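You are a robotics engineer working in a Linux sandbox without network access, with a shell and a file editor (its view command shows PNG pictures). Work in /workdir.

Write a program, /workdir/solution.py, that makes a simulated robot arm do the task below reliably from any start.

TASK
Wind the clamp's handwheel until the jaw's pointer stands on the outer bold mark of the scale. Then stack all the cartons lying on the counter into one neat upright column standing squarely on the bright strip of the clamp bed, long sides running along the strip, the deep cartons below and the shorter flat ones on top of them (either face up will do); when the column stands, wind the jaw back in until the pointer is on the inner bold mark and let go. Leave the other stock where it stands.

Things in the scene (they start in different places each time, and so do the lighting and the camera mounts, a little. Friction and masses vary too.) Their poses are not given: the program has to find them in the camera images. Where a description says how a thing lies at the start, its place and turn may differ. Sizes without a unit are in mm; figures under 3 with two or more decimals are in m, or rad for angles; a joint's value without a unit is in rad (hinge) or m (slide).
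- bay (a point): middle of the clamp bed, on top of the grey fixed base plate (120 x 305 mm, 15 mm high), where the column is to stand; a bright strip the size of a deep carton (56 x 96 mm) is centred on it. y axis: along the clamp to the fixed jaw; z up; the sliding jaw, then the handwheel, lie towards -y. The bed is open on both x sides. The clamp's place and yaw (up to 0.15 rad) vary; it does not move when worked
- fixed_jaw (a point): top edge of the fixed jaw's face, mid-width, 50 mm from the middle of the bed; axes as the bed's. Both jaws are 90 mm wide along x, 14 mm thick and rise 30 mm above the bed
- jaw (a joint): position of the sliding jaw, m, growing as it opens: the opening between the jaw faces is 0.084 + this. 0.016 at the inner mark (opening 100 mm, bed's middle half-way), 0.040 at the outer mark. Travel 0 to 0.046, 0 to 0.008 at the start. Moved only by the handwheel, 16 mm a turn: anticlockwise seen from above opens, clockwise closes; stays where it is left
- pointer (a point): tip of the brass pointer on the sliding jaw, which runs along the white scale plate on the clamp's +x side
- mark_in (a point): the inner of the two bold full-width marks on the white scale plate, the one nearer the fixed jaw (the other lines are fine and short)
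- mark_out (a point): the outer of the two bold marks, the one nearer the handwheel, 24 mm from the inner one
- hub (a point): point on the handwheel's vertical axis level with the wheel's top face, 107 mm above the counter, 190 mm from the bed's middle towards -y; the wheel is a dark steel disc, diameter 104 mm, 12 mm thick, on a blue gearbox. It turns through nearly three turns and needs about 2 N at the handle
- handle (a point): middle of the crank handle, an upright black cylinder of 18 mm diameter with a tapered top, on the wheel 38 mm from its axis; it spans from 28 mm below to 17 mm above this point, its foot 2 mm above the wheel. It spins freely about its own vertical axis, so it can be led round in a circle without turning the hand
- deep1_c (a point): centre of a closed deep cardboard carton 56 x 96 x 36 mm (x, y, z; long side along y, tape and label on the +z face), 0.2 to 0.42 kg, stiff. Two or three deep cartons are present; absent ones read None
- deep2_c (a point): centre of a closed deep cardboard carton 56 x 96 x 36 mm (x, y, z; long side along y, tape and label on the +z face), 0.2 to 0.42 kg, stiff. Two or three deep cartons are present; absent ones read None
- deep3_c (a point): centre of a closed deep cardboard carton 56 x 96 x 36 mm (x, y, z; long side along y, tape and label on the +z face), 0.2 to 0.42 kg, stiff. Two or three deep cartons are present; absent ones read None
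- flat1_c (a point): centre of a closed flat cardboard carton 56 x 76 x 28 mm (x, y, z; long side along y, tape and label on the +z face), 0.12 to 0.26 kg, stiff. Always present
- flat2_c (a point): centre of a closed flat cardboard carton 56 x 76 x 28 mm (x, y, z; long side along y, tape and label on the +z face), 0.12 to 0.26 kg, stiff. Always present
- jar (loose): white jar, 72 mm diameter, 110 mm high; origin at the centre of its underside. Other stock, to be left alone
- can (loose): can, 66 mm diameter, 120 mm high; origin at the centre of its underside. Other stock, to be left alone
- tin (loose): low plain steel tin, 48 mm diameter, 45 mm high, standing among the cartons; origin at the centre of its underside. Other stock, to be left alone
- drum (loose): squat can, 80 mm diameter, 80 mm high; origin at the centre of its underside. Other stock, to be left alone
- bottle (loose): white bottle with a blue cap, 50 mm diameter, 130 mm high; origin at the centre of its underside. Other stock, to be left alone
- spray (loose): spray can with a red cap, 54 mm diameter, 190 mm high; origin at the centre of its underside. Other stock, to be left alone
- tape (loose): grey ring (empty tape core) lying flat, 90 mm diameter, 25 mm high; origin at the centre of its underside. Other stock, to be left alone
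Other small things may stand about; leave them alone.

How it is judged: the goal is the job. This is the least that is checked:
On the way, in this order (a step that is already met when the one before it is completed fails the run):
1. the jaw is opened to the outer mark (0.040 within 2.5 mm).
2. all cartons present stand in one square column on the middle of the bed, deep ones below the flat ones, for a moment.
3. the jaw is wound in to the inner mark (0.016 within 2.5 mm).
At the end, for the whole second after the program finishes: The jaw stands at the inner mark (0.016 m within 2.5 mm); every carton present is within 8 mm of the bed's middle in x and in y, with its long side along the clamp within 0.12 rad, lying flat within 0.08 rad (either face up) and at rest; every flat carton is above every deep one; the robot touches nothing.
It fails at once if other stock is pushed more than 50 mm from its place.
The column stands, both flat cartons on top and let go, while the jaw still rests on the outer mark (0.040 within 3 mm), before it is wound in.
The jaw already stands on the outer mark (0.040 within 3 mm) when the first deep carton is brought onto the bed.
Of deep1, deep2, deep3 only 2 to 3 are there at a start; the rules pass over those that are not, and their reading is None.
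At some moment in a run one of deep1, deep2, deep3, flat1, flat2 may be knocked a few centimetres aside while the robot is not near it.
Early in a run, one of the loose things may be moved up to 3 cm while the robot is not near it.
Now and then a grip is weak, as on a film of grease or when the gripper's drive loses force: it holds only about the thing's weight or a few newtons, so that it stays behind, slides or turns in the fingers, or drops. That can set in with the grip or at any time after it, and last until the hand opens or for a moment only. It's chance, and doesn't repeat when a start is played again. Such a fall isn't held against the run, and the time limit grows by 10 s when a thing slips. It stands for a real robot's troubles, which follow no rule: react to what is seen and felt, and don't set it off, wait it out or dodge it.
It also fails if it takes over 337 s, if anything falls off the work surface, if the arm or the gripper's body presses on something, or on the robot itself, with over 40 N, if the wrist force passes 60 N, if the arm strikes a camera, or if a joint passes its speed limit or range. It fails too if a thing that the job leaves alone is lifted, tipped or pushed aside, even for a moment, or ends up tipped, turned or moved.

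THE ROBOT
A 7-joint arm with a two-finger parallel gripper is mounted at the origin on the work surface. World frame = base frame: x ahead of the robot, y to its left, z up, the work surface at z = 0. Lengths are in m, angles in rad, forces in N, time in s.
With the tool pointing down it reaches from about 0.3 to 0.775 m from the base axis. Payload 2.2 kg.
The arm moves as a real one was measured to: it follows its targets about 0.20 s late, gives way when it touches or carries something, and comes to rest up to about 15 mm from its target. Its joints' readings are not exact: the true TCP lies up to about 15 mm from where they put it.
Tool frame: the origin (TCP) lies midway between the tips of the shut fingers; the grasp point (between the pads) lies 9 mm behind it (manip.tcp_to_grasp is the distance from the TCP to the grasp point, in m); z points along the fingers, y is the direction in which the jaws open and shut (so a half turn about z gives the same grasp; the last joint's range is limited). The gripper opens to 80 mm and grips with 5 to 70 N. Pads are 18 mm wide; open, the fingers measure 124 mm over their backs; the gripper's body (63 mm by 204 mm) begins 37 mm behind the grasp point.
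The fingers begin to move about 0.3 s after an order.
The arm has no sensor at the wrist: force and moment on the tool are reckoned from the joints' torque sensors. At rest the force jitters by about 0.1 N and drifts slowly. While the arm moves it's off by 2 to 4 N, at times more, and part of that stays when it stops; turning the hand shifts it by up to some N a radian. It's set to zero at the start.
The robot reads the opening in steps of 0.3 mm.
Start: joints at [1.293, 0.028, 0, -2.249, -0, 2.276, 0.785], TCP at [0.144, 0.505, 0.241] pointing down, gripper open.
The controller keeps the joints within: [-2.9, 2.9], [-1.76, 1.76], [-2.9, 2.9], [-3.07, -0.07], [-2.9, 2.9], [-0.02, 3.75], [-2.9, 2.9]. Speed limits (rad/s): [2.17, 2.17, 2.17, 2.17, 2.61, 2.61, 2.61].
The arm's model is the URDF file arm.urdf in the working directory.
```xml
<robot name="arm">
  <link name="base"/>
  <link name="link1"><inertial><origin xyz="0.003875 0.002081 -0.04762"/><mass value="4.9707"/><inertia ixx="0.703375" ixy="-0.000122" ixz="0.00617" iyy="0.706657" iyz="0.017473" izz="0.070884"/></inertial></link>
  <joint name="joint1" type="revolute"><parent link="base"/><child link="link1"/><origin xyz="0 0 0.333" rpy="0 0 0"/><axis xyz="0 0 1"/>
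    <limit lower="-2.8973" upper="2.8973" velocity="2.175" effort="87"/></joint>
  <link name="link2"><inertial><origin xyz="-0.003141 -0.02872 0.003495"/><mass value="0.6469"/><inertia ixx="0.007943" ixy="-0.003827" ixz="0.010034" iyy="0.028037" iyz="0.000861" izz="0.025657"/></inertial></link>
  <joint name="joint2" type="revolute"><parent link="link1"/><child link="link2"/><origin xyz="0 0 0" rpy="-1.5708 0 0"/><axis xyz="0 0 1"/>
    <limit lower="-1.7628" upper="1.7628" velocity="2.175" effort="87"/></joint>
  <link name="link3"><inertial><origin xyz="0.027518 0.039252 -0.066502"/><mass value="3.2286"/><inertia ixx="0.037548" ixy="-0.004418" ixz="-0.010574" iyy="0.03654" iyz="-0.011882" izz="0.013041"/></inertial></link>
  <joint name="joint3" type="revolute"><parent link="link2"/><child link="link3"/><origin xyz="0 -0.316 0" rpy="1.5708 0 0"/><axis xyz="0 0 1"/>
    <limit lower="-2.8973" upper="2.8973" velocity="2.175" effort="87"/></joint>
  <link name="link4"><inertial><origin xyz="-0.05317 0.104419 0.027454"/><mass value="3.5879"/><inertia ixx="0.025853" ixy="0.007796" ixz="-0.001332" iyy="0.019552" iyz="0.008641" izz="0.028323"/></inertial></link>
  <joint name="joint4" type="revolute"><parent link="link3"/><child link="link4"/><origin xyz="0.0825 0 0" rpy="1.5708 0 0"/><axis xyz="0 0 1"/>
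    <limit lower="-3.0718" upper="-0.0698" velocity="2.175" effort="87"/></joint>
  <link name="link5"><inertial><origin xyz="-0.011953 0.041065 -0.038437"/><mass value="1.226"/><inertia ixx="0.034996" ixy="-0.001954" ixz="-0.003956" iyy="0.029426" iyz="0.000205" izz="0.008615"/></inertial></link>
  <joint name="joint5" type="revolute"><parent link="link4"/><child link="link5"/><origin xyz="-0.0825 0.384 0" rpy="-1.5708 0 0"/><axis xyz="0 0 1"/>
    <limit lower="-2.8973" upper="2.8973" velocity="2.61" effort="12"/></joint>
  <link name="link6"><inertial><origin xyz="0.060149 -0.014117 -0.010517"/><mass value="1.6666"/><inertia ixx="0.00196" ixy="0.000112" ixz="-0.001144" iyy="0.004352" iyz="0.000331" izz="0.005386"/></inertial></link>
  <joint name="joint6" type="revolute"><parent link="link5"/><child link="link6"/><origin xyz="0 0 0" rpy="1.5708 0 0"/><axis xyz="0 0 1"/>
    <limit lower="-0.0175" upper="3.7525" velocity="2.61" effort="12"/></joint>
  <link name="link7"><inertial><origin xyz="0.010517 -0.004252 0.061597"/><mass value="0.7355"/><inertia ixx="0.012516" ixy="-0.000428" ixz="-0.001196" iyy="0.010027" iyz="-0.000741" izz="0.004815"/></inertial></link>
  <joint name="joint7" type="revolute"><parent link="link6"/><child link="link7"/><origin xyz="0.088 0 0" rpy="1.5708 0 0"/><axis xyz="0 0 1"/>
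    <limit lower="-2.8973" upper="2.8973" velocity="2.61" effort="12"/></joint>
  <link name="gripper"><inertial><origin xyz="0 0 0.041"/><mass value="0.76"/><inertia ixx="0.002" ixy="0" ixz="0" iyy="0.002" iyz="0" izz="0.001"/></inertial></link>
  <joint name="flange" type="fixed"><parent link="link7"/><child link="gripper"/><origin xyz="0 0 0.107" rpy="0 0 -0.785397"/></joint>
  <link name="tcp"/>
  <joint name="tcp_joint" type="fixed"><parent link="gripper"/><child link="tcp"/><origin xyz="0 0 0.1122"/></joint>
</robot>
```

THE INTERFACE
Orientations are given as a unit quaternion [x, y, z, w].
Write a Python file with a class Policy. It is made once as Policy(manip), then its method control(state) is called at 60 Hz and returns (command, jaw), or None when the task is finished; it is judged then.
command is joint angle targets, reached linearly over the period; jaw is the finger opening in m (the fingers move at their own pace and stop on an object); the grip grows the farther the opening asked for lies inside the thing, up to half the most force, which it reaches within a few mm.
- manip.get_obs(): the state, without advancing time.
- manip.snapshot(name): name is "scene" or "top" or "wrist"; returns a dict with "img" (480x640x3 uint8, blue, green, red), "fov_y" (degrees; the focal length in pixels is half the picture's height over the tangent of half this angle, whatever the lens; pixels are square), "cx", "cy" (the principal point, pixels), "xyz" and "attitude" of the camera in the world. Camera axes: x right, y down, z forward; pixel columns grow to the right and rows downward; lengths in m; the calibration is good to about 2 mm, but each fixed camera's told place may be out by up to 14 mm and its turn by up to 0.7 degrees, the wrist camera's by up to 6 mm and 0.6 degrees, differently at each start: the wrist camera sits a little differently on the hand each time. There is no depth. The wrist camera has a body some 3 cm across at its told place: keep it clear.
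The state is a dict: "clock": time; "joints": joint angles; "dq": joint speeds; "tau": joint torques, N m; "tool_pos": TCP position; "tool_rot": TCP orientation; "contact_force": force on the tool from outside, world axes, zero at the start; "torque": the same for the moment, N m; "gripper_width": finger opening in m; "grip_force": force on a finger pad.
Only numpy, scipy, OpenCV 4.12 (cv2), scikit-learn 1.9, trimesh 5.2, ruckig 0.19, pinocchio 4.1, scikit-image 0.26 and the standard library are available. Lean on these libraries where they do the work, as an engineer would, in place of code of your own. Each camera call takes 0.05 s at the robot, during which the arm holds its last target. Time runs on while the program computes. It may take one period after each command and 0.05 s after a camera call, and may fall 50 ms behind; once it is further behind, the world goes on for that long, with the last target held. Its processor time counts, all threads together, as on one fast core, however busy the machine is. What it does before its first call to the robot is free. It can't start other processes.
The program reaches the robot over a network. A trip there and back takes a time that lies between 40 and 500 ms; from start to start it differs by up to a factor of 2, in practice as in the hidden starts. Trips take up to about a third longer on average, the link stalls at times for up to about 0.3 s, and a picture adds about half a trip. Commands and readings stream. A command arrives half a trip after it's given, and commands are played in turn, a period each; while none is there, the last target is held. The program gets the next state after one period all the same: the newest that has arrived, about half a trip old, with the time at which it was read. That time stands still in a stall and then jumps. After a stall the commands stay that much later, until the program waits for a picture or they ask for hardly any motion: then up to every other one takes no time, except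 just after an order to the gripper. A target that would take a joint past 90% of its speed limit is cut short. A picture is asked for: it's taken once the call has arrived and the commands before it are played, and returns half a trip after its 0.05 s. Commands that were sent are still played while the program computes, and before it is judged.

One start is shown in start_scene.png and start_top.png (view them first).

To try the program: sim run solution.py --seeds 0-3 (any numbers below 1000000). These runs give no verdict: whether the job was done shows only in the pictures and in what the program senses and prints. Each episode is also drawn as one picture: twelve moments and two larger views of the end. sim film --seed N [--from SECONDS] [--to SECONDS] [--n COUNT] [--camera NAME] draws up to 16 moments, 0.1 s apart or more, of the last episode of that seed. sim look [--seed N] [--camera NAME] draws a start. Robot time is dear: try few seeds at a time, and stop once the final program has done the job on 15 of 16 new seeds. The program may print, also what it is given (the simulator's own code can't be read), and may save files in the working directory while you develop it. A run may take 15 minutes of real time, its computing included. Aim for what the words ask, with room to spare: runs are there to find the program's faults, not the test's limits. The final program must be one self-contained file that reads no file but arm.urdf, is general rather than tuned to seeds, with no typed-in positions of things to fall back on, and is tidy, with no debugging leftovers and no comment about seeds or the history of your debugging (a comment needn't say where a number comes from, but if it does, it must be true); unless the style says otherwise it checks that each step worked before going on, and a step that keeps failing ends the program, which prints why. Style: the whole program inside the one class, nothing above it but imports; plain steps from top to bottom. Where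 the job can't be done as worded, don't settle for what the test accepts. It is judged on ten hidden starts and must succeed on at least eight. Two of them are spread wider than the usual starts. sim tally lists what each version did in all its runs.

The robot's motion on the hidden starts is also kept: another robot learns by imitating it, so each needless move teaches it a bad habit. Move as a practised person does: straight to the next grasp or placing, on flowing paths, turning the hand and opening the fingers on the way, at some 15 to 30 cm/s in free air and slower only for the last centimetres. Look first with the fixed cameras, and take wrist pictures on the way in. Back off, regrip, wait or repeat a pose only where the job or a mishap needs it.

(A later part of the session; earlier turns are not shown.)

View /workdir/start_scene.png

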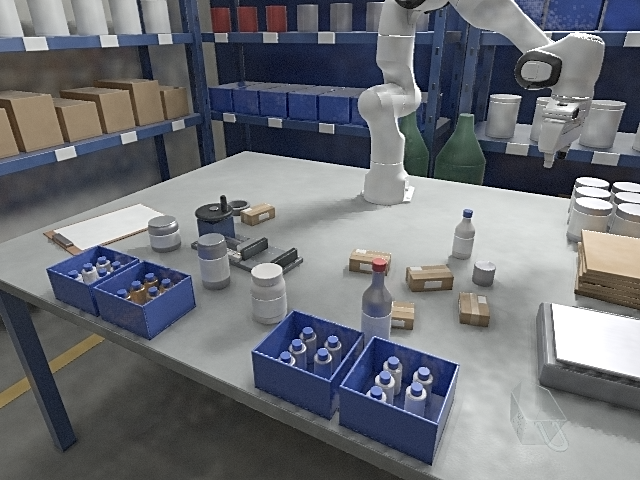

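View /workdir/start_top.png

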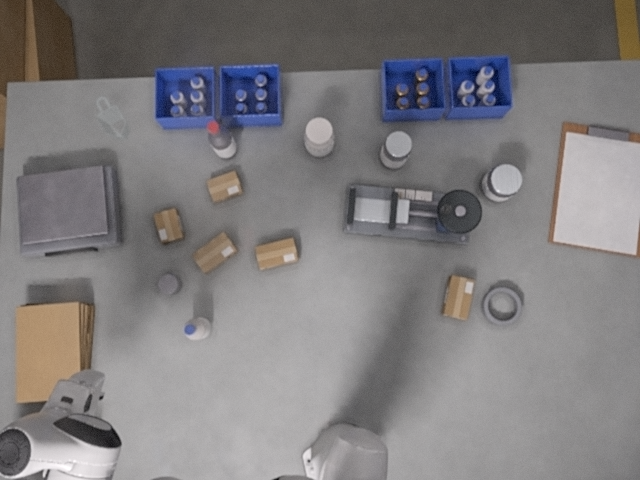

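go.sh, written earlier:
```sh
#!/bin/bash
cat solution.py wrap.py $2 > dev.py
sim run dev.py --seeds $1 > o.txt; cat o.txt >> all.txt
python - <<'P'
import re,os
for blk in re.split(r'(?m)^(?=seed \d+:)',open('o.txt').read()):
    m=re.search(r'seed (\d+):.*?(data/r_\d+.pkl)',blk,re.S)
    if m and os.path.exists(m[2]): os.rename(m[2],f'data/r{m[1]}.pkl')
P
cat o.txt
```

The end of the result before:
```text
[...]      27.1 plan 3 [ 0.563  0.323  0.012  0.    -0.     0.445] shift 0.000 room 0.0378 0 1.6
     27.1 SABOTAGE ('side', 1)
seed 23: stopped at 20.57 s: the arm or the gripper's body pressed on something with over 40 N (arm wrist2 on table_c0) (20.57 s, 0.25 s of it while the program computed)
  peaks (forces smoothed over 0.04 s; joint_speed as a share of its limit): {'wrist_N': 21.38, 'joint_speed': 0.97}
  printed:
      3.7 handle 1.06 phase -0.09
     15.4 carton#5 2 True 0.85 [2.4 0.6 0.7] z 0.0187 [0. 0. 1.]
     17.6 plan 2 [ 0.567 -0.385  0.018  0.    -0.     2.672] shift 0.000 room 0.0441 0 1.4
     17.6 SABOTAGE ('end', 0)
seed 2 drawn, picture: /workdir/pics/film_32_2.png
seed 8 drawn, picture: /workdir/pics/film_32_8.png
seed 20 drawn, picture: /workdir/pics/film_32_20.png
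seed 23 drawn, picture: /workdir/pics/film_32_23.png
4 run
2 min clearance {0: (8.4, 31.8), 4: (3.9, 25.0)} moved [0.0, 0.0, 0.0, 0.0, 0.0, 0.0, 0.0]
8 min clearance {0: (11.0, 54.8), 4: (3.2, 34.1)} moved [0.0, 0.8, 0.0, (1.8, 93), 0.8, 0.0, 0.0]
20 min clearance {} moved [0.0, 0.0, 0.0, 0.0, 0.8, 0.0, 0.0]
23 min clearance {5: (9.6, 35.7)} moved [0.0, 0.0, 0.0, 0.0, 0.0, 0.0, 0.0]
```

```bash
cd /workdir && wc -l solution.py && sed -n 1,480p solution.py
```

```bash
cd /workdir && sed -n 481,930p solution.py
```

```bash
cd /workdir && sed -n '931,$p' solution.py
```

```bash
cd /workdir && cat go.sh wrap.py hook2.py ed.py; sim tally | tail -30
```

```text
1511 solution.py
from collections import deque
from itertools import product
from types import SimpleNamespace

import cv2
import numpy as np
import pinocchio as pin
from scipy.ndimage import binary_fill_holes, convolve1d
from scipy.optimize import least_squares, minimize
from scipy.spatial.distance import cdist


class Policy:
    """Opens the clamp, stacks the cartons on its bed and closes it again.

    run() holds the job, step by step. Every step that moves the arm is a generator
    that yields one command a period.

    A frame is a pinocchio SE3; a pose is (x, y, z, roll, pitch, yaw). The hand frame lies
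    at the TCP, with x towards the wrist camera, y along the jaws and z up the fingers.
    A carton's frame has x along its long side. The clamp's frame lies on the counter under
    the middle of the bed.
    """

    class Stop(Exception):
        """A step kept failing."""

    RATE = 60
    FAST, SLOW, GENTLE, TURN = 0.27, 0.10, 0.035, 1.2  # m/s, m/s, m/s, rad/s

    # The things. Sizes that the task doesn't give were measured in pictures.
    DEEP, FLAT = (0.096, 0.056, 0.036), (0.076, 0.056, 0.028)
    BED, HUB_Y, CRANK, HANDLE_Z, LEAD = 0.015, -0.190, 0.038, 0.137, 0.016
    INNER_MARK, OUTER_MARK = 0.016, 0.040
    POINTER_Y = -0.056  # with the jaw at 0
    # Round stock: radius, height, and the radius and height of the circle seen from above.
    TAPE, DRUM = (0.045, 0.025, 0.0365, 0.025), (0.040, 0.080, 0.0365, 0.080)
    JAR_OR_CAN, TIN = (0.036, 0.120, 0.0305, 0.115), (0.024, 0.045, 0.023, 0.045)
    BOTTLE, SPRAY = (0.025, 0.130, 0.011, 0.124), (0.027, 0.190, 0.012, 0.182)

    # The arm's springs, and the friction and steady torque in its joints, as modelled here.
    JOINT_SPRING = np.diag([40.0, 30, 50, 25, 35, 25, 10])
    HAND_SPRING = np.diag([400.0, 400, 400, 15, 15, 15])
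    FRICTION = np.array([0.45, 0.85, 0.5, 0.85, 0.5, 0.58, 0.39])
    BIAS = np.array([0.12, -1.05, 0, 0.65, 0, 0, -0.04])

    # What the pictures calibrate as the job goes on: joint offsets, the errors in the wrist
    # and top cameras' poses, and the clamp's x, y and yaw.
    JOINTS, WRIST, TOP, CLAMP = slice(0, 7), slice(7, 13), slice(13, 19), slice(19, 22)
    CALIBRATION_SPREAD = np.repeat([0.007, 0.003, 0.005, 0.008, 0.007, 0.1], [7, 3, 3, 3, 3, 3])

    # How far a fit may move a thing from its expected frame (x, y, z and turns about them).
    FIXED = np.array([0.0003, 0.0003, 0.0004, 0.002, 0.002, 0.0015])
    LYING = np.array([0.02, 0.02, 0.0015, 0.008, 0.008, 0.2])
    HELD = np.array([0.01, 0.001, 0.005, 0.005, 0.03, 0.005])
    FREE = np.array([0.02, 0.02, 0.02, 0.2, 0.2, 0.2])

    SIDEWAYS = np.array([1, 1, 0, 0.1, 0.1, 0.1])  # weighs a change of pose, height aside
    CORNERS = np.array(list(product((-0.5, 0.5), repeat=3)))
    FLIP = pin.SE3(np.diag([1.0, -1, -1]), np.zeros(3))

    def __init__(self, manip):
        cv2.setNumThreads(1)
        self.manip = manip
        self.model = pin.buildModelFromUrdf("arm.urdf")
        self.data = self.model.createData()
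        self.tcp, self.flange = self.model.getFrameId("tcp"), self.model.getFrameId("gripper")
        self.calibration = np.zeros(22)
        self.information = np.diag(self.CALIBRATION_SPREAD ** -2.0)
        self.loose, self.column, self.stock, self.bulky = [], [], [], []
        self.stuck = None  # a fallen carton for which the column is being taken down
        self.jaw, self.handle_angle = 0.004, None
        self.opening, self.load = 0.08, 0.0
        self.trim, self.drag, self.assist = np.zeros(6), np.zeros(7), np.zeros(7)
        self.recent = deque(maxlen=36)
        self.force, self.clock = np.zeros(3), 0.0
        self.program = self.run()

    def control(self, state):
        self.state = state
        self.force += 0.2 * (state["contact_force"] - self.force)
        try:
            return next(self.program, None)
        except self.Stop as reason:
            print(f"Stopped: {reason}")
            return None

    # ------------------------------------------------------------------ the job

    def run(self):
        self.look_around()
        for _ in range(2):
            yield from self.wind_to(self.OUTER_MARK, hand_yaw=0.8 if self.column else 0.0)
            yield from self.stack_cartons()
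            yield from self.wind_to(self.INNER_MARK, hand_yaw=0.8)
            yield from self.rise(0.06)
            if (yield from self.column_still_stands()):
                print(f"Done: {len(self.column)} cartons stacked, jaw at {1000 * self.jaw:.1f} mm.")
                return
        raise self.Stop("the column doesn't stay square")

    def look_around(self):
        """Find the clamp, the cartons and the other stock, and calibrate the wrist camera."""
        self.q = np.array(self.state["joints"])
        self.pose = self.pose_of(self.hand_frame(self.q), 0.0)
        self.mount, self.fingers_seen = None, False
        self.first_top = top = self.picture("top")
        self.find_clamp(top)
        self.find_cartons(top)
        self.find_stock(top)
        self.find_furniture(top)
        self.see_fingers(self.picture("wrist"))

    def wind_to(self, mark, hand_yaw):
        """Crank the pointer onto a mark. hand_yaw keeps the scale in the wrist camera's view."""
        for attempt in range(5):
            # Over the wheel, see where the pointer and the handle stand.
            yaw = self.calibration[self.CLAMP][2] + hand_yaw
            view = self.clamp_frame().act(np.array([0.004 * attempt, -0.17, 0.215 + 0.01 * attempt]))
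            yield from self.travel(np.r_[view, 0, 0, yaw], opening=0.056)
            picture = self.picture("wrist")
            self.see_fingers(picture)
            if not (self.see_clamp(picture, 0.045) and self.read_pointer(picture)):
                print("The scale can't be read from over the wheel.")
                continue
            self.see_handle(picture)
            if abs(self.jaw - mark) < 0.001:
                return

            # Take the handle.
            grasp = np.r_[self.handle_point(self.handle_angle), 0, 0, yaw]
            path = [(self.raised(grasp, 0.04), self.FAST), (grasp, self.SLOW)]
            if (yield from self.move(path, self.bump_guard(15))) and (yield from self.grip(0.018)):
                # Crank, then read the scale before letting go.
                for _ in range(3):
                    if not (yield from self.crank(2 * np.pi * (mark - self.jaw) / self.LEAD)):
                        break
                    picture = self.picture("wrist")
                    if not (self.see_clamp(picture, 0.008) and self.read_pointer(picture)):
                        break
                    if abs(self.jaw - mark) < 0.0008:
                        yield from self.release(0.056)
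                        return
            print("The winding was broken off; taking the handle again.")
            yield from self.release(0.056)
            yield from self.rise(0.04)
        raise self.Stop(f"the jaw could not be wound to {1000 * mark:.0f} mm")

    def stack_cartons(self):
        """Stack the deep cartons, then the flat ones, taking up again any that go astray."""
        for _ in range(24):
            if not self.loose:
                return
            carton = self.next_carton()
            plan = yield from self.pick(carton)
            if plan:
                yield from self.place(carton, plan)
        raise self.Stop("picking and placing the cartons keeps failing")

    def next_carton(self):
        """First what is lost or out of place on the clamp, then deep before flat, near before far.

        A carton waits if it is hemmed in, or if stock beside it was hidden in the last survey.
        """
        def urgency(carton):
            spot = carton.frame.translation
            roomy = self.room_around(self.upright(carton)[0], self.obstacles(carton)) > 0.009
            checked = all(s.seen for s in self.stock if np.linalg.norm(s.xy - spot[:2]) < 0.18)
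            return (carton.lost, self.on_clamp(carton) * spot[2], carton is self.stuck,
                    carton.size, roomy, checked, -np.linalg.norm(spot - self.pose[:3]))

        return max(self.loose, key=urgency)

    def pick(self, carton):
        """Grip a carton. Returns the plan for it, or None if it isn't in the hand."""
        # Look at it on the way in.
        plan = None if carton.lost else self.plan_for(carton)
        if plan:
            view = self.raised(plan.pick, 0.085)
            if plan.slide is not None:
                view[:2] = carton.frame.translation[:2]
            yield from self.travel(view, opening=plan.opening)
        if not (plan and self.see_carton(self.picture("wrist"), carton)):
            yield from self.search_for(carton)
            if carton in self.column or carton.top:
                return None
        plan = self.plan_for(carton)
        beside_column = self.column and 0.035 < self.clamp_distance(carton) < 0.14
        if beside_column and not (plan and plan.room > 0.004):
            self.count_out("The column is in the way of a fallen carton")
            self.stuck = carton
            return None
        if not plan:
            raise self.Stop("there is no room for the hand to take a carton")

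        # Come down to it; where room is tight, line up before going in.
        self.opening = plan.opening
        near = plan.pick + np.r_[0.018 * self.upright(carton)[0].rotation[:, 2], 0, 0, 0]
        entry = self.raised(near, 0.027)
        entry[2] = self.safe_heights(entry[None], self.obstacles(), 0.012)[0]
        if np.linalg.norm((entry - self.pose) * self.SIDEWAYS) > 0.02:
            yield from self.travel(entry, margin=0.02)
        elif plan.room < 0.012:
            yield from self.move([(entry, self.SLOW)])
        if plan.room < 0.012:
            yield from self.settle(0.002)
        yield from self.await_fingers()
        speed = 0.06 if plan.room < 0.008 else self.SLOW
        path = [(entry, 2 * speed), (near, speed), (plan.pick, 0.07)]
        if not (yield from self.move(path, self.bump_guard(10))):
            print("The hand met something on its way down to a carton.")
            yield from self.rise(0.04)
            return None
        if plan.slide is not None:
            yield from self.slide(carton, plan)
            return None
        if not (yield from self.grip(carton.size[1], carton)):
            print("The fingers missed a carton.")
            yield from self.release(0.08, carton)
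            return None
        carton.doubts = 0
        if carton is self.stuck:
            self.stuck = None
        return plan

    def place(self, carton, plan):
        """Set the gripped carton on the column or, if it can't go there yet, on the counter."""
        held = self.hand_frame(self.state["joints"]).actInv(carton.frame)
        carton.held = self.facing(self.shift(0, -held.translation[1], 0) * held, self.turn(0))
        self.load = 3.0 if carton.size == self.DEEP else 1.9
        stacked = plan.place is not None and (yield from self.lower_onto_column(carton, plan))
        if not stacked and not self.dropped():
            yield from self.lower_onto_counter(carton)

        # Let go, and see that it stands where it should.
        self.load = 0.0
        carton.frame = self.hand_frame(self.state["joints"]) * carton.held
        if self.dropped():
            print("A carton slipped out of the fingers.")
            self.opening, carton.lost = 0.056, True
            return
        yield from self.release(0.08, carton)
        if stacked and not self.count_in(self.picture("wrist"), carton):
            print("A carton doesn't seem to stand squarely on the column.")
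            carton.lost = True

    def lower_onto_column(self, carton, plan):
        """Carry the gripped carton over and lower it. Returns whether it got there."""
        # The lowest carton goes in clear of the fixed jaw and closes up to it at the last.
        shy, height = (0.007, 0.05) if not self.column else (0.0, 0.03)

        def hand_at(rise, back):
            seat = self.facing(self.seat(carton, rise, back), self.frame_of(plan.place))
            seat = seat * self.on_edge(carton, plan.roll)
            return self.pose_of(seat * carton.held.inverse(), plan.place[5])

        # On the way in, see how it sits in the fingers and whether the column is still square.
        view = hand_at(height, shy)
        overhang = max(0.0, carton.held.translation[0]) * bool(self.column)
        view[:2] -= 0.7 * overhang * np.array([np.cos(view[5]), np.sin(view[5])])
        if not (yield from self.travel(view, carton=carton)):
            return False
        picture = self.picture("wrist")
        if not self.see_held(picture, carton):
            print("A carton isn't seen where it should be in the fingers.")
            return False
        if not self.column:
            self.see_clamp(picture, 0.004, [carton])
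        elif not self.column_stands(picture, self.column, carton):
            self.count_out()
            return False
        room = self.clearance(hand_at(0, 0)[None], self.obstacles(carton), self.hand_boxes())[0]
        if room < 0.003 or not self.reachable(hand_at(0, 0)):
            print("The way a carton sits in the fingers leaves no room at the column.")
            return False

        # Lower it, lined up before it touches.
        if room < 0.012:
            yield from self.move([(np.r_[hand_at(0, shy)[:2], self.pose[2:]], self.SLOW)])
            yield from self.settle(0.002)
        bumped = self.bump_guard(9)
        path = [(hand_at(0.016, shy), self.SLOW), (hand_at(0.005, shy / 10), self.GENTLE)]
        if (yield from self.move(path, lambda: self.dropped() or bumped())):
            yield from self.settle(0.001)
            self.load = 0.0
            yield from self.move([(hand_at(-0.002, shy / 10), self.GENTLE)], trim=False)
        return True

    def column_still_stands(self):
        """A last check from above; if that leaves a doubt, the wrist camera settles it."""
        if self.column_stands(self.picture("top"), self.column):
            return True
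        yield from self.travel(self.column_view(), opening=0.08)
        if self.column_stands(self.picture("wrist"), self.column):
            return True
        self.count_out()
        return False

    def count_in(self, picture, carton):
        """Add a carton to the column if that is what the picture shows."""
        seated = SimpleNamespace(frame=self.seat(carton), size=carton.size)
        self.loose.remove(carton)
        if self.is_due(carton) and self.column_stands(picture, self.column + [seated]):
            carton.frame, carton.lost = seated.frame, False
            self.column.append(carton)
            return True
        self.loose.append(carton)
        return False

    def count_out(self, reason="The column is no longer square"):
        print(f"{reason}; its top carton has to come off.")
        carton = self.column.pop()
        carton.lost = True
        carton.doubts += 1
        self.loose.append(carton)

    def is_due(self, carton):
        """Whether a carton may go onto the column now."""
        return self.stuck in (None, carton) and all(c.size <= carton.size for c in self.loose)

    # ------------------------------------------------------------------ mishaps

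    def lower_onto_counter(self, carton):
        """Carry the gripped carton to the nearest free spot and lower it."""
        spot = self.free_spot(carton)
        yaw = self.mid_yaw(spot) + np.clip(self.pose[5] - self.mid_yaw(spot), -2.0, 2.0)

        def hand_at(rise):
            frame = self.frame_of([*spot, carton.size[2] / 2 + rise, 0, 0, yaw])
            return self.pose_of(frame * carton.held.inverse(), yaw)

        if not self.reachable(hand_at(0)):
            carton.held = self.shift(0, 0, -0.005)  # keep the hand upright and go by touch
        if (yield from self.travel(hand_at(0.05), carton=carton, margin=0.035)):
            bumped = self.bump_guard(9)
            yield from self.move([(hand_at(0.02), self.SLOW), (hand_at(0), 0.05)],
                                 lambda: self.dropped() or bumped())

    def search_for(self, carton):
        """Find a carton that has gone astray: from above where it was, or with the top camera."""
        carton.lost = True
        if self.on_clamp(carton):
            yield from self.travel(self.column_view(), opening=0.08)
            picture = self.picture("wrist")
            _, support = self.fit_box(picture, self.seat(carton), carton.size, self.LYING,
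                                      self.column, 0.004)
            if support > 0.65 and carton.doubts < 2 and self.count_in(picture, carton):
                return
        else:
            spot = carton.frame.translation[:2]
            yaw = self.mid_yaw(spot) + np.clip(self.pose[5] - self.mid_yaw(spot), -2.6, 2.6)
            yield from self.travel(np.r_[spot, 0.16, 0, 0, yaw], opening=0.08)
            picture = self.picture("wrist")
        carton.lost = not self.see_carton(picture, carton)

        for side in np.copysign(1.0, self.pose[1]) * np.array([1, -1]):
            if carton.lost:
                bearing = np.arctan2(self.pose[1], self.pose[0])
                arc = [(np.array([0.45 * np.cos(a), 0.45 * np.sin(a), 0.27, 0, 0, a]), self.FAST)
                       for a in np.linspace(bearing, 1.3 * side, 4)[1:]]
                up = self.raised(self.pose, max(0.0, 0.25 - self.pose[2]))
                yield from self.move([(up, self.FAST)] + arc)
                top = self.picture("top")
                self.survey(top)
                self.find_again(top, carton)
        if carton.lost:
            raise self.Stop("a carton that went astray can't be found")

    def slide(self, carton, plan):
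        """Draw a carton out with the shut fingertips pressed on it, or tip it over with them."""
        print("A carton can't be gripped as it lies; shifting it with the fingertips.")
        end = plan.pick + plan.slide
        self.load = -plan.press
        yield from self.move([(self.raised(self.pose, -0.002), 0.01), (end, 0.08)],
                             self.bump_guard(28), trim=False)
        self.load = 0.0
        yield from self.move([(self.raised(self.pose - 0.15 * plan.slide, 0.02), 0.06)], trim=False)
        carton.frame = self.shift(*0.85 * plan.slide[:2], 0) * carton.frame
        carton.lost = not self.on_counter(carton)

    # ------------------------------------------------------------------ the hand

    def grip(self, width, carton=None):
        """Shut the fingers. Returns whether they hold something of the given width."""
        self.opening = 0.0
        firm = 0
        for tick in range(2 * self.RATE):
            yield self.command(self.pose, trim=tick < 16)
            if carton and tick == 16:
                self.survey(self.picture("top"), carton)
            firm = firm + 1 if self.state["grip_force"] > 0.5 else 0
            if firm > 3:
                break
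        return -0.005 < self.state["gripper_width"] - width < 0.008

    def release(self, opening, carton=None):
        """Open the fingers; while they get going, survey the counter from above."""
        self.opening = opening
        yield self.command(self.pose, trim=False)
        if any(c is not carton for c in self.loose):
            self.survey(self.picture("top"), carton)
        yield from self.await_fingers()

    def await_fingers(self):
        for _ in range(3 * self.RATE):
            if abs(self.state["gripper_width"] - self.opening) < 0.01:
                return
            yield self.command(self.pose, trim=False)
        raise self.Stop("the fingers don't reach the opening asked for")

    def dropped(self):
        return self.state["gripper_width"] < 0.05

    def crank(self, turn):
        """Lead the handle round by an angle. Returns whether it stayed in the fingers."""
        bumped = self.bump_guard(25)
        steps = int(abs(turn) / 3.0 * self.RATE) + 2
        angles = self.smooth(self.handle_angle + np.linspace(0, turn, steps), 36)
        for angle in np.r_[angles, np.full(12, angles[-1])]:
            yield self.command(np.r_[self.handle_point(angle), self.pose[3:]], trim=False)
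            if self.state["gripper_width"] < 0.012 or bumped():
                self.handle_angle = None
                return False
        self.jaw += self.LEAD * turn / (2 * np.pi)
        self.handle_angle = angles[-1]
        return True

    # ------------------------------------------------------------------ planning

    def plan_for(self, carton):
        """A grasp if there is one with room to spare, or else a move that makes one possible."""
        plan = self.plan_grasp(carton) if self.lies_flat(carton) else self.plan_tip(carton)
        if plan and plan.room > (0.003 if self.on_column(carton) else 0.008):
            return plan
        plans = [p for p in (plan, self.plan_drag(carton)) if p and p.room > 0]
        return max(plans, key=lambda p: p.room, default=None)

    def plan_tip(self, carton):
        """A push near the top of a carton that stands on edge, to tip it onto its face."""
        frame, size = self.upright(carton)
        points, boxes = self.obstacles(carton), self.hand_boxes(0.0)
        top = frame.translation + [0, 0, size[2] / 2 - 0.012]
        landing = np.array([[0.02 + size[2] / 2, 0, 0.02 - top[2], size[2] / 2, size[0] / 2, 0.02]])
        plan, least = None, np.inf
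        for side, quarter in product((-1, 1), range(4)):
            along = self.frame_of([*top, 0, 0, self.pose_of(frame, 0.0)[5] + side * np.pi / 2])
            start = along * self.shift(-size[1] / 2 - 0.025, 0, 0) * self.turn(quarter * np.pi / 2)
            start = self.pose_of(start, self.mid_yaw(top))
            slide = np.r_[along.rotation @ [0.065, 0, 0.014], 0, 0, 0]
            room = min(self.clearance(np.linspace(start, start + slide, 5), points, boxes).min(),
                       self.clearance([self.pose_of(along, 0.0)], points, landing)[0] - 0.01)
            cost = abs(start[5] - self.pose[5]) - 500 * min(room, 0.03)
            if cost < least and self.reachable(start) and self.reachable(start + slide):
                least = cost
                plan = SimpleNamespace(pick=start, room=room, opening=0.0, slide=slide, press=0.0)
        return plan

    def plan_drag(self, carton):
        """A way to draw a hemmed-in carton by its top to where it can be gripped."""
        frame, size = self.upright(carton)
        points, boxes = self.obstacles(carton), self.hand_boxes(0.0)
        lying = self.pose_of(frame, 0.0) * [1, 1, 0, 0, 0, 1]
        bottom = self.moved(frame, self.CORNERS * size)[:, 2].min()
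        footprint = np.array([[0, 0, 0, size[0] / 2, size[1] / 2, 0.3]])
        hindrances = points[points[:, 2] > bottom + 0.019], self.walls(self.stock_rims())

        # The slides that bring it no nearer to anything close, the most useful first.
        slides = []
        for angle, far in product(lying[5] + np.arange(12) * np.pi / 6, (0.04, 0.065, 0.09, 0.115)):
            slide = far * np.array([np.cos(angle), np.sin(angle), 0, 0, 0, 0])
            gaps = [self.clearance(np.linspace(lying, lying + slide, 5), near, footprint)
                    for near in hindrances]
            if all(gap.min() > min(gap[0] - 0.002, wanted) and gap[-1] > wanted
                   for gap, wanted in zip(gaps, (0.005, 0.014))):
                end = self.raised(lying + slide, 0.012)
                gain = min(0.02, self.room_around(self.frame_of(end), points))
                if 0.33 < np.linalg.norm(end[:2]) < 0.74:
                    slides.append((40 * far - 400 * gain, slide * (1 + 0.012 / far)))

        holds = []
```

```text
        for spot, turn, lean in product((0, -0.3, 0.3), np.arange(8) * np.pi / 4, (0, -0.4, 0.4)):
            tip = frame.act(np.array([spot * size[0], 0, size[2] / 2 + 0.002 + 0.01 * abs(lean)]))
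            start = self.pose_of(self.frame_of([*tip, 0, lean, lying[5] + turn]), self.mid_yaw(tip))
            holds.append((10 * abs(spot) + 5 * abs(lean) + abs(start[5] - self.pose[5]), start))
        plan, least = None, np.inf
        for (slide_cost, slide), (hold_cost, start) in product(
                sorted(slides, key=lambda s: s[0])[:20], sorted(holds, key=lambda h: h[0])):
            if slide_cost + hold_cost < least:
                room = self.clearance(np.linspace(start, start + slide, 5), points, boxes).min()
                cost = slide_cost + hold_cost + 2000 * max(0, 0.014 - room)
                if cost < least and self.reachable(start) and self.reachable(start + slide):
                    least = cost
                    plan = SimpleNamespace(pick=start, room=room, opening=0.0, slide=slide,
                                           press=12.0)
        return plan

    def room_around(self, frame, points):
        """The room that a plain grasp would have at a carton with this frame."""
        poses = [self.pose_of(frame * self.turn(yaw), 0.0) for yaw in (0, np.pi)]
        return self.clearance(poses, points, self.hand_boxes()).max()

    def plan_grasp(self, carton):
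        """Choose the plainest grasp that leaves room both at the carton and at the column.

        Where stock stands close, the hand takes the carton off-centre or leaning, or sets it
        down on one edge. If no grasp suits both places, the plan's place is None, and the
        carton is first moved to a free spot.
        """
        frame, size = self.upright(carton)
        seat, boxes, points = self.seat(carton), self.hand_boxes(), self.obstacles(carton)
        here, there = (points[np.linalg.norm(points[:, :2] - f.translation[:2], axis=1) < 0.24]
                       for f in (frame, seat))
        own_top = np.c_[np.linspace(-0.5, 0.5, 13) * size[0], np.zeros(13), [size[2] / 2] * 13]
        depth = min(0.025, size[2] - 0.009)

        def best_of(ways, grasp, near, limit):
            """The cheapest way to bring the hand to a grasp, as (cost, pose, room, roll)."""
            best = limit, None, 0.0, 0.0
            for cost, base, roll in sorted(ways, key=lambda way: way[0]):
                if cost >= best[0]:
                    break
                pose = self.pose_of(base * grasp, self.mid_yaw(base.translation))
                room = self.clearance(pose[None], near, boxes)[0]
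                cost += 500 * max(0, 0.014 - room) + 3000 * max(0, 0.007 - room)
                if cost < best[0] and self.reachable(pose):
                    best = cost, pose, room, roll
            return best

        picks, places = [], []
        for half_turn in (self.turn(0), self.turn(np.pi)):
            yaw = self.pose_of(frame * half_turn, self.mid_yaw(frame.translation))[5]
            turning = 0.6 * (abs(yaw - self.pose[5]) + abs(yaw - np.pi / 2))
            picks += [(turning + 250 * abs(aside), frame * half_turn * self.shift(0, aside, 0), 0)
                      for aside in (0, -0.006, 0.006)]
            places += [(2.5 * (half_turn.rotation[0, 0] < 0) + 14 * abs(roll),
                        seat * half_turn * self.on_edge(carton, roll), roll)
                       for roll in (0, -0.12, 0.12, -0.24, 0.24, -0.36, 0.36)]
        shifts = [s for s in np.arange(-0.032, 0.033, 0.008) if abs(s) < size[0] / 2 - 0.012]
        grasps = sorted((120 * abs(s) + 30 * s + 3500 * s ** 2 + 7 * abs(lean) + 150 * up,
                         s, lean, up)
                        for s, lean, up in product(shifts, np.arange(-4, 5) * 0.18, (0, 0.006)))

        plan, least = None, np.inf
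        for cost, shift, lean, up in grasps:
            local = np.array([shift, 0, size[2] / 2 - depth + up, 0, lean, 0])
            if cost >= least or self.clearance(local[None], own_top, boxes[:3])[0] < 0.004:
                continue
            to_pick, pick, room, _ = best_of(picks, self.frame_of(local), here, least - cost)
            to_place, place, roll = 12.0 * self.is_due(carton), None, 0.0
            if pick is not None and self.is_due(carton):
                to_place, place, _, roll = best_of(places, self.frame_of(local), there, to_place)
            if pick is not None and cost + to_pick + to_place < least:
                least = cost + to_pick + to_place
                plan = SimpleNamespace(pick=pick, room=room, opening=0.08, slide=None,
                                       place=place, roll=roll)
        return plan

    def free_spot(self, carton):
        """A place near the hand, away from the column, with room to take a carton again."""
        spots = np.array([(r * np.cos(a), r * np.sin(a)) for r, a in product(
            np.arange(0.36, 0.65, 0.02), np.arange(-0.8, 0.81, 0.04))])
        points = self.obstacles(carton)
        needed = np.where(points[:, 2] > 0.04, 0.135, 0.095)
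        lack = np.maximum(needed - cdist(spots, points[:, :2]), 0).max(1)
        lack += np.maximum(0.22 - cdist(spots, [self.calibration[self.CLAMP][:2]])[:, 0], 0)
        return spots[(30 * lack + np.linalg.norm(spots - self.pose[:2], axis=1)).argmin()]

    def reachable(self, pose):
        """Whether the arm can take this pose within its joint ranges, clear of the counter."""
        boxes = self.hand_boxes()
        corners = (boxes[:, None, :3] + 2 * self.CORNERS * boxes[:, None, 3:]).reshape(-1, 3)
        if self.moved(self.frame_of(pose), corners)[:, 2].min() < 0.003:
            return False
        q = np.array([np.arctan2(pose[1], pose[0]), 0.4, 0, -2.0, 0, 2.4,
                      self.mid_yaw(pose) - pose[5]])
        q = self.solve(pose, q, 10)
        return (np.linalg.norm(self.hand_frame(q).translation - pose[:3]) < 0.001
                and np.all(q > self.model.lowerPositionLimit + 0.12)
                and np.all(q < self.model.upperPositionLimit - 0.12))

    def hand_boxes(self, opening=0.08):
        """Body, camera, wrist and fingers as boxes (centre, half sizes) in the hand frame."""
        boxes = [(0, 0, 0.091, 0.0315, 0.103, 0.045), (0.06, 0.01, 0.135, 0.037, 0.025, 0.065),
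                 (0, 0, 0.215, 0.055, 0.055, 0.08)]
        for side, (low, high, thick) in product((-1, 1), [(0, 0.02, 0.015), (0.02, 0.046, 0.022)]):
            boxes.append((0, side * (opening + thick) / 2, (low + high) / 2,
                          0.0105, thick / 2, (high - low) / 2))
        return np.array(boxes)

    def obstacles(self, without=None):
        """Points on the surface of all that stands on the counter."""
        clamp = self.clamp_frame()
        rims = self.stock_rims()
        rims.append(self.circle(clamp.act(np.array([0, self.HUB_Y, 0.107])), 0.052, 24))
        rims.append(self.circle(clamp.act(np.array([0, self.HUB_Y, 0.154])), 0.047, 20)
                    if self.handle_angle is None else
                    self.circle(np.r_[self.handle_point(self.handle_angle)[:2], 0.154], 0.009, 6))
        boxes = [(clamp * frame, size) for frame, size in self.clamp_boxes()]
        boxes += [self.upright(c) for c in self.loose + self.column if c is not without]
        for frame, size in boxes:
            top = self.CORNERS[[1, 3, 7, 5, 1]] * size
            rims.append(self.moved(frame, self.outline(top, top[0], 0.014)[:, :3]))
        return self.walls(rims)

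    def stock_rims(self):
        return [self.circle(np.r_[s.xy, s.kind[1]], s.kind[0], 20) for s in self.stock] + self.bulky

    @staticmethod
    def walls(rims):
        """Points on upright walls from the rims down to the counter."""
        rims = np.vstack(rims)
        rims = rims[np.linalg.norm(rims[:, :2], axis=1) < 0.93]
        points = np.vstack([rims - [0, 0, drop] for drop in np.arange(0, 0.18, 0.025)])
        return points[points[:, 2] > 0.012]

    def clearance(self, poses, points, boxes):
        """For each hand pose, the least distance from its boxes to the points."""
        least = np.full(len(poses), 0.05)
        for i, pose in enumerate(poses):
            local = self.moved(self.frame_of(pose).inverse(), points)
            local = local[(np.abs(local[:, 0] - 0.02) < 0.13) & (np.abs(local[:, 1]) < 0.15)]
            if len(local):
                gap = np.abs(local.T[:, None] - boxes.T[:3, :, None]) - boxes.T[3:, :, None]
                outside = np.sqrt((np.maximum(gap, 0) ** 2).sum(0).min())
                least[i] = outside if outside > 0 else gap.max(0).min()
        return least

    def safe_heights(self, poses, points, margin, boxes=None):
        """For each hand pose, the least height from its own upwards that clears the points."""
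        boxes = self.hand_boxes() if boxes is None else boxes
        heights = poses[:, 2].copy()
        blocked = self.clearance(poses, points, boxes) < margin
        trial = self.raised(poses[blocked], 0.256)
        for step in 0.256 / 2 ** np.arange(1, 7):
            free = self.clearance(self.raised(trial, -step), points, boxes) >= margin
            trial[free, 2] -= step
        heights[blocked] = trial[:, 2]
        return heights

    # ------------------------------------------------------------------ moving

    def travel(self, goal, opening=None, carton=None, margin=0.028):
        """Arch over whatever is in the way to a pose, or as near above it as is safe.

        Returns False if the carton in the hand drops on the way.
        """
        boxes = np.vstack([self.hand_boxes()[:3], (0, 0, 0.023, 0.0105, 0.06, 0.023)])
        points = self.obstacles(carton)
        if carton:
            corners = self.moved(carton.held, self.CORNERS * carton.size)
            boxes = np.vstack([boxes, np.r_[corners.mean(0), np.ptp(corners, axis=0) / 2]])
        span = np.linalg.norm((goal - self.pose) * self.SIDEWAYS)
        poses = np.linspace(self.pose, goal, int(span / 0.03) + 3)
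        heights = self.safe_heights(poses, points, margin, boxes)
        arch = 0.005 / len(poses)
        for _ in range(len(poses) ** 2):
            heights[1:-1] = np.maximum(heights[1:-1], (heights[:-2] + heights[2:]) / 2 + arch)
        poses[:, 2] = heights
        # A quick lift swings the hand outwards, so it rises slowly from beside stock.
        beside = self.clearance([self.pose], self.walls(self.stock_rims()), boxes)[0] < 0.018
        speeds = [self.SLOW if beside else self.FAST] + [self.FAST] * (len(poses) - 1)
        path = list(zip(poses, speeds))
        return (yield from self.move(path, carton and self.dropped, opening=opening))

    def rise(self, height):
        yield from self.move([(self.raised(self.pose, height), 0.15)])

    def move(self, path, stop=None, trim=True, opening=None):
        """Flow through (pose, speed) waypoints. Returns False if stop() cut the move short."""
        times, poses = [0.0], [self.pose]
        for pose, speed in path:
            step = pose - poses[-1]
            times.append(times[-1] + max(np.linalg.norm(step[:3]) / speed,
                                         np.linalg.norm(step[3:] * [2, 2, 1]) / self.TURN, 1e-4))
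            poses.append(pose)
        ticks = np.linspace(0, times[-1], int(times[-1] * self.RATE) + 2)
        samples = self.smooth(np.array([np.interp(ticks, times, p) for p in zip(*poses)]).T, 26)
        for i, pose in enumerate(samples):
            if opening and i == len(samples) // 2:
                self.opening = opening
            yield self.command(pose, trim)
            if stop and stop():
                return False
        return True

    def settle(self, tolerance):
        """Give the hand a moment to line up sideways with its target, if it hasn't yet."""
        for _ in range(int(1.5 * self.RATE)):
            error = self.hand_frame(self.state["joints"]).translation - self.pose[:3]
            if np.linalg.norm(error * [0.6, 1, 0.15]) < tolerance:
                return
            yield self.command(self.pose)

    def bump_guard(self, limit):
        """A test for whether the force on the hand has changed by more than limit since now."""
        start = self.force.copy()
        return lambda: np.linalg.norm(self.force - start) > limit

    def command(self, pose, trim=True):
        """One period's command for a hand pose, making up for friction, load and droop."""
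        self.pose = pose
        self.recent.append(pose)
        fresh, self.clock = self.state["clock"] > self.clock, self.state["clock"]
        past = np.array(self.recent)
        weight = np.array([1, 1, 1, 0.1, 0.1, 0.1])
        if np.linalg.norm(np.ptp(past, axis=0) * weight) > 0.07:
            self.trim *= 0.98
        elif trim and fresh and len(past) > 12:
            # The arm runs late, so its error is taken to the nearest of the recent targets.
            errors = past[:-12] - self.pose_of(self.hand_frame(self.state["joints"]), pose[5])
            error = errors[np.linalg.norm(errors * weight, axis=1).argmin()]
            self.trim = np.clip(self.trim + 1.6 / self.RATE * error,
                                *np.outer([-1, 1], np.repeat([0.01, 0.04], 3)))
        q = self.solve(pose + self.trim, self.q, 2)
        self.drag = np.clip(self.drag + (q - self.q) / 0.0015, -1, 1)
        self.q = q
        jacobian = pin.computeFrameJacobian(self.model, self.data, q, self.flange,
                                            pin.LOCAL_WORLD_ALIGNED)
        spring = jacobian.T @ self.HAND_SPRING @ jacobian + self.JOINT_SPRING
        torque = self.BIAS + self.FRICTION * self.drag + jacobian[2] * self.load
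        self.assist += 0.25 * (np.linalg.solve(spring, torque) - self.assist)
        return np.clip(q + self.assist, self.model.lowerPositionLimit + 0.03,
                       self.model.upperPositionLimit - 0.03), self.opening

    def solve(self, pose, q, steps):
        """Joint readings that put the hand at a pose, with little twist in the arm."""
        goal = self.frame_of(pose)
        twist = np.array([0, 0, 1e-4, 0, 3e-5, 0, 0])
        for _ in range(steps):
            hand = self.hand_frame(q)
            error = np.r_[goal.translation - hand.translation,
                          pin.log3(goal.rotation @ hand.rotation.T)]
            jacobian = pin.computeFrameJacobian(self.model, self.data,
                                                q + self.calibration[self.JOINTS], self.tcp,
                                                pin.LOCAL_WORLD_ALIGNED)
            step = np.linalg.solve(jacobian.T @ jacobian + np.diag(twist + 1e-4),
                                   jacobian.T @ error - twist * q)
            q = q + step / max(1, np.abs(step).max() / 0.5)
            q[3] = min(q[3], -0.65)  # the elbow never quite straightens
        return q

    @staticmethod
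    def smooth(samples, ticks):
        """Round off a path's start, corners and end over about that many periods."""
        window = np.hanning(ticks + 1)
        padded = np.pad(samples, [(ticks // 2 - 2, ticks // 2)] + [(0, 0)] * (samples.ndim - 1),
                        mode="edge")
        return convolve1d(padded, window / window.sum(), axis=0, mode="nearest")

    # ------------------------------------------------------------------ the top camera

    def find_clamp(self, top):
        """The handwheel is the best large circle; the jaws and the scale give the yaw."""
        grid, score, _ = self.circle_scores(top, (0.5, 0.0), (0.3, 0.55), 0.103, [0.051, 0.012])
        hub = grid[np.unravel_index(score.argmax(), score.shape)]

        def placed(yaw):
            return np.r_[hub - self.HUB_Y * np.array([-np.sin(yaw), np.cos(yaw)]), yaw]

        def match(yaw):
            self.calibration[self.CLAMP] = placed(yaw)
            view = self.camera(top).actInv(self.clamp_frame())
            return self.contrast(top.light, *self.edge_pixels(top, view, self.clamp_outline(top)))

        self.calibration[self.CLAMP] = placed(max(np.arange(-0.4, 0.4, 0.02), key=match))
        _, support = self.fit(top, top.light, self.clamp_outline(top), self.clamp_frame,
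                              self.FIXED, learn_above=0.4)
        if support < 0.4:
            raise self.Stop("the clamp can't be found")

    def find_cartons(self, top):
        """Of the carton-like patches, the two that look flattest are the flat cartons."""
        fits = [{size: self.fit_blob(top, blob, size, [], False) for size in (self.DEEP, self.FLAT)}
                for blob in self.cardboard_blobs(top, [])]
        fits = [fit for fit in fits if max(support for _, support in fit.values()) > 0.6]
        if len(fits) not in (4, 5):
            raise self.Stop(f"{len(fits)} cartons are seen where there should be four or five")
        fits.sort(key=lambda fit: fit[self.DEEP][1] - fit[self.FLAT][1])
        for number, fit in enumerate(fits):
            size = self.FLAT if number < 2 else self.DEEP
            # held: its frame in the hand; top: the top picture that its frame comes from, if any;
            # doubts: how often the column has failed its check with this carton on top.
            self.loose.append(SimpleNamespace(number=number, size=size, frame=fit[size][0],
                                              lost=False, held=None, top=top, doubts=0))

    def find_stock(self, top):
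        """Find the blue bins and the pile of cardboard, then the round things in between."""
        grid, _ = self.counter_grid(top, (0.55, 0.0), (0.37, 0.58), 0)
        taken = np.zeros(grid.shape[:2], np.uint8)

        def take(points):
            cells = (points[:, :2] - grid[0, 0]) / (grid[1, 1] - grid[0, 0])
            cv2.fillConvexPoly(taken, cv2.convexHull(cells[:, ::-1].astype(np.int32)), 1)

        for colour in (top.blue, top.card):
            mask = (colour > 0.8).astype(np.uint8)
            for contour in cv2.findContours(mask, cv2.RETR_EXTERNAL, cv2.CHAIN_APPROX_NONE)[0]:
                x, y, width, height = cv2.boundingRect(contour)
                if mask[y:y + height, x:x + width].sum() > max(2000, 0.4 * width * height):
                    rim = self.on_plane(top, contour[::8, 0], 0.01)
                    self.bulky.append(rim + [0, 0, 0.09])
                    take(rim)
        plate, size = self.clamp_boxes()[-1]
        take(self.moved(self.clamp_frame() * plate, self.CORNERS * size))
        for carton in self.loose:
            take(self.moved(carton.frame, self.CORNERS * carton.size))
        for kind in (self.SPRAY, self.BOTTLE, self.TAPE, self.DRUM, self.JAR_OR_CAN,
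                     self.JAR_OR_CAN, self.TIN):
            _, score = self.stock_scores(top, kind, (0.55, 0.0), (0.37, 0.58))
            score[taken > 0] = 0
            if score.max() > 0.15:
                xy = grid[np.unravel_index(score.argmax(), score.shape)].astype(float)
                self.stock.append(SimpleNamespace(kind=kind, xy=xy, score=score.max(), seen=True))
                take(self.circle(np.r_[xy, 0], kind[0] + 0.015, 16))

    def find_furniture(self, top):
        """Keep clear of anything else that has a large, sharp outline, such as the scales."""
        edges = cv2.Canny(cv2.convertScaleAbs(top.light, alpha=18), 45, 110)
        known = self.project(top, self.camera(top).inverse(), self.obstacles())
        for pixel in np.round(known).astype(int):
            cv2.circle(edges, pixel.tolist(), 9, 0, -1)
        edges = cv2.morphologyEx(edges, cv2.MORPH_CLOSE, np.ones((3, 3)))
        workplaces = [frame.translation[:2].tolist()
                      for frame in [self.clamp_frame()] + [c.frame for c in self.loose]]
        for contour in cv2.findContours(edges, cv2.RETR_EXTERNAL, cv2.CHAIN_APPROX_SIMPLE)[0]:
            hull = cv2.convexHull(contour)
            rim = self.on_plane(top, np.vstack([hull[:, 0], hull[0]]), 0.04) + [0, 0, 0.045]
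            apart = all(cv2.pointPolygonTest(rim[:, :2].astype(np.float32), spot, True) < -0.04
                        for spot in workplaces)
            # What reaches back to the base is the arm itself.
            if cv2.contourArea(hull) > 3000 and apart and rim[:, 0].min() > 0.15:
                self.bulky.append(self.outline(rim, rim[0], 0.02)[:, :3])

    def survey(self, top, in_hand=None):
        """Follow up things that have been moved. What the arm hides stays as it was known."""
        for thing in self.stock:
            grid, score = self.stock_scores(top, thing.kind, thing.xy, (0.09, 0.09))
            distance = np.linalg.norm(grid - thing.xy, axis=2)
            score = np.where(distance < 0.042, score - 2 * distance, 0)
            thing.seen = score.max() > 0.78 * thing.score
            if thing.seen:
                thing.xy = grid[np.unravel_index(score.argmax(), score.shape)].astype(float)
        missing = []
        for carton in self.loose:
            if carton is not in_hand and not carton.lost and not self.on_clamp(carton):
                frame, support = self.fit_box(top, carton.frame, carton.size, self.LYING, [], 0.008)
                if support > 0.75:
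                    carton.frame, carton.top = frame, top
                else:
                    missing.append(carton)
        for carton in missing:
            self.find_again(top, carton)

    def find_again(self, top, carton):
        """Look for a carton among the patches of cardboard that no other carton explains."""
        known = [c for c in self.loose + self.column if c is not carton and not c.lost]
        most = 0.65 if carton.lost else 0.8
        fits = [self.fit_blob(top, blob, carton.size, known, carton.lost)
                for blob in self.cardboard_blobs(top, known)
                if carton.lost or np.linalg.norm(
                    self.on_plane(top, blob.mean(0), 0.02) - carton.frame.translation) < 0.1]
        for frame, support in fits:
            if support > most:
                carton.frame, carton.top, carton.lost, most = frame, top, False, support

    def stock_scores(self, picture, kind, centre, extent):
        """How well a round thing matches at each place: by its coloured cap, or by its rims."""
        radius, _, ring, height = kind
        if kind in (self.BOTTLE, self.SPRAY):
            grid, pixels = self.counter_grid(picture, centre, extent, height)
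            colour = self.sample(picture.blue if kind == self.BOTTLE else picture.red, pixels)
            cap = cv2.GaussianBlur(colour, (0, 0), 3)
            return grid, cap - 2 * cv2.blur(colour, (31, 31))
        rings = [ring, radius - 0.001] if kind == self.TAPE else [ring]
        grid, score, light = self.circle_scores(picture, centre, extent, height, rings)
        # The lids are lighter than the counter around them, and the tape ring is darker.
        lighter = np.clip(cv2.blur(light, (25, 25)) - cv2.blur(light, (71, 71)), -0.4, 0.4)
        return grid, score + {self.TAPE: -0.4, self.TIN: 0}.get(kind, 0.4) * lighter

    def circle_scores(self, picture, centre, extent, height, radii):
        """A grid, how well the edges follow circles about each place (up to 1), and its light."""
        grid, pixels = self.counter_grid(picture, centre, extent, height)
        light = cv2.GaussianBlur(self.sample(picture.light, pixels), (0, 0), 0.6)
        gx, gy = cv2.Sobel(light, -1, 0, 1), cv2.Sobel(light, -1, 1, 0)
        strength = gx * gx + gy * gy + 0.3
        x, y = np.mgrid[-28:29, -28:29] * 0.002
        ring = sum(np.exp(-0.5 * ((np.hypot(x, y) - r) / 0.0012) ** 2) for r in radii)
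        ring = ring / ring.sum() * np.exp(2j * np.arctan2(y, x))
        score = (cv2.filter2D((gx * gx - gy * gy) / strength, -1, ring.real.copy())
                 + cv2.filter2D(2 * gx * gy / strength, -1, ring.imag.copy()))
        return grid, score, light

    def counter_grid(self, picture, centre, extent, height):
        """A 2 mm grid of places, and their pixels at a height above the counter."""
        x, y = np.meshgrid(*[c + np.arange(-e, e, 0.002) for c, e in zip(centre, extent)],
                           indexing="ij")
        grid = np.dstack([x, y]).astype(np.float32)
        view = self.camera(picture).inverse()
        lens = np.array([[picture.focal, 0, picture.centre[0]],
                         [0, picture.focal, picture.centre[1]], [0, 0, 1]])
        plane = np.c_[view.rotation[:, :2], view.act(np.array([0.0, 0.0, height]))]
        return grid, cv2.perspectiveTransform(grid, lens @ plane)

    # ------------------------------------------------------------------ the wrist camera

    def see_fingers(self, picture):
        """Learn where the camera sits on the hand from the outline of the black pads."""
        if self.fingers_seen:
            return
        parts = []
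        for side in (-1, 1):
            y = side * (picture.width / 2 - 0.0007)
            tip = [(0.0075, y + side * 0.0025, 0.0017), (0.0075, y + side * 0.009, 0.0017)]
            parts.append(self.outline(tip, (0.1, y, 0), 0.0004))
            for line in ([(0.0062, 0.0015), (0.0035, 0.0017)],
                         [(-0.002, 0.0012), (-0.0046, 0.0016), (-0.0072, 0.0038),
                          (-0.0078, 0.0077)]):
                parts.append(self.outline([(x, y, z) for x, z in line], (0, 0, 0), 0.0006))
        _, support = self.fit(picture, picture.light, np.vstack(parts),
                              lambda calibration: self.hand_in(picture, calibration),
                              self.FIXED, search=(0.01, 0.008, 0.006), learn_above=0.7)
        self.fingers_seen = support > 0.7

    def see_clamp(self, picture, search, cartons=()):
        """Refine the calibration on the clamp's edges. Returns whether they were found."""
        outline = self.clamp_outline(picture, self.column + list(cartons))
        _, support = self.fit(picture, picture.light, outline, self.clamp_frame, self.FIXED,
                              search=(search, search, search / 3), learn_above=0.5)
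        return support > 0.5
```

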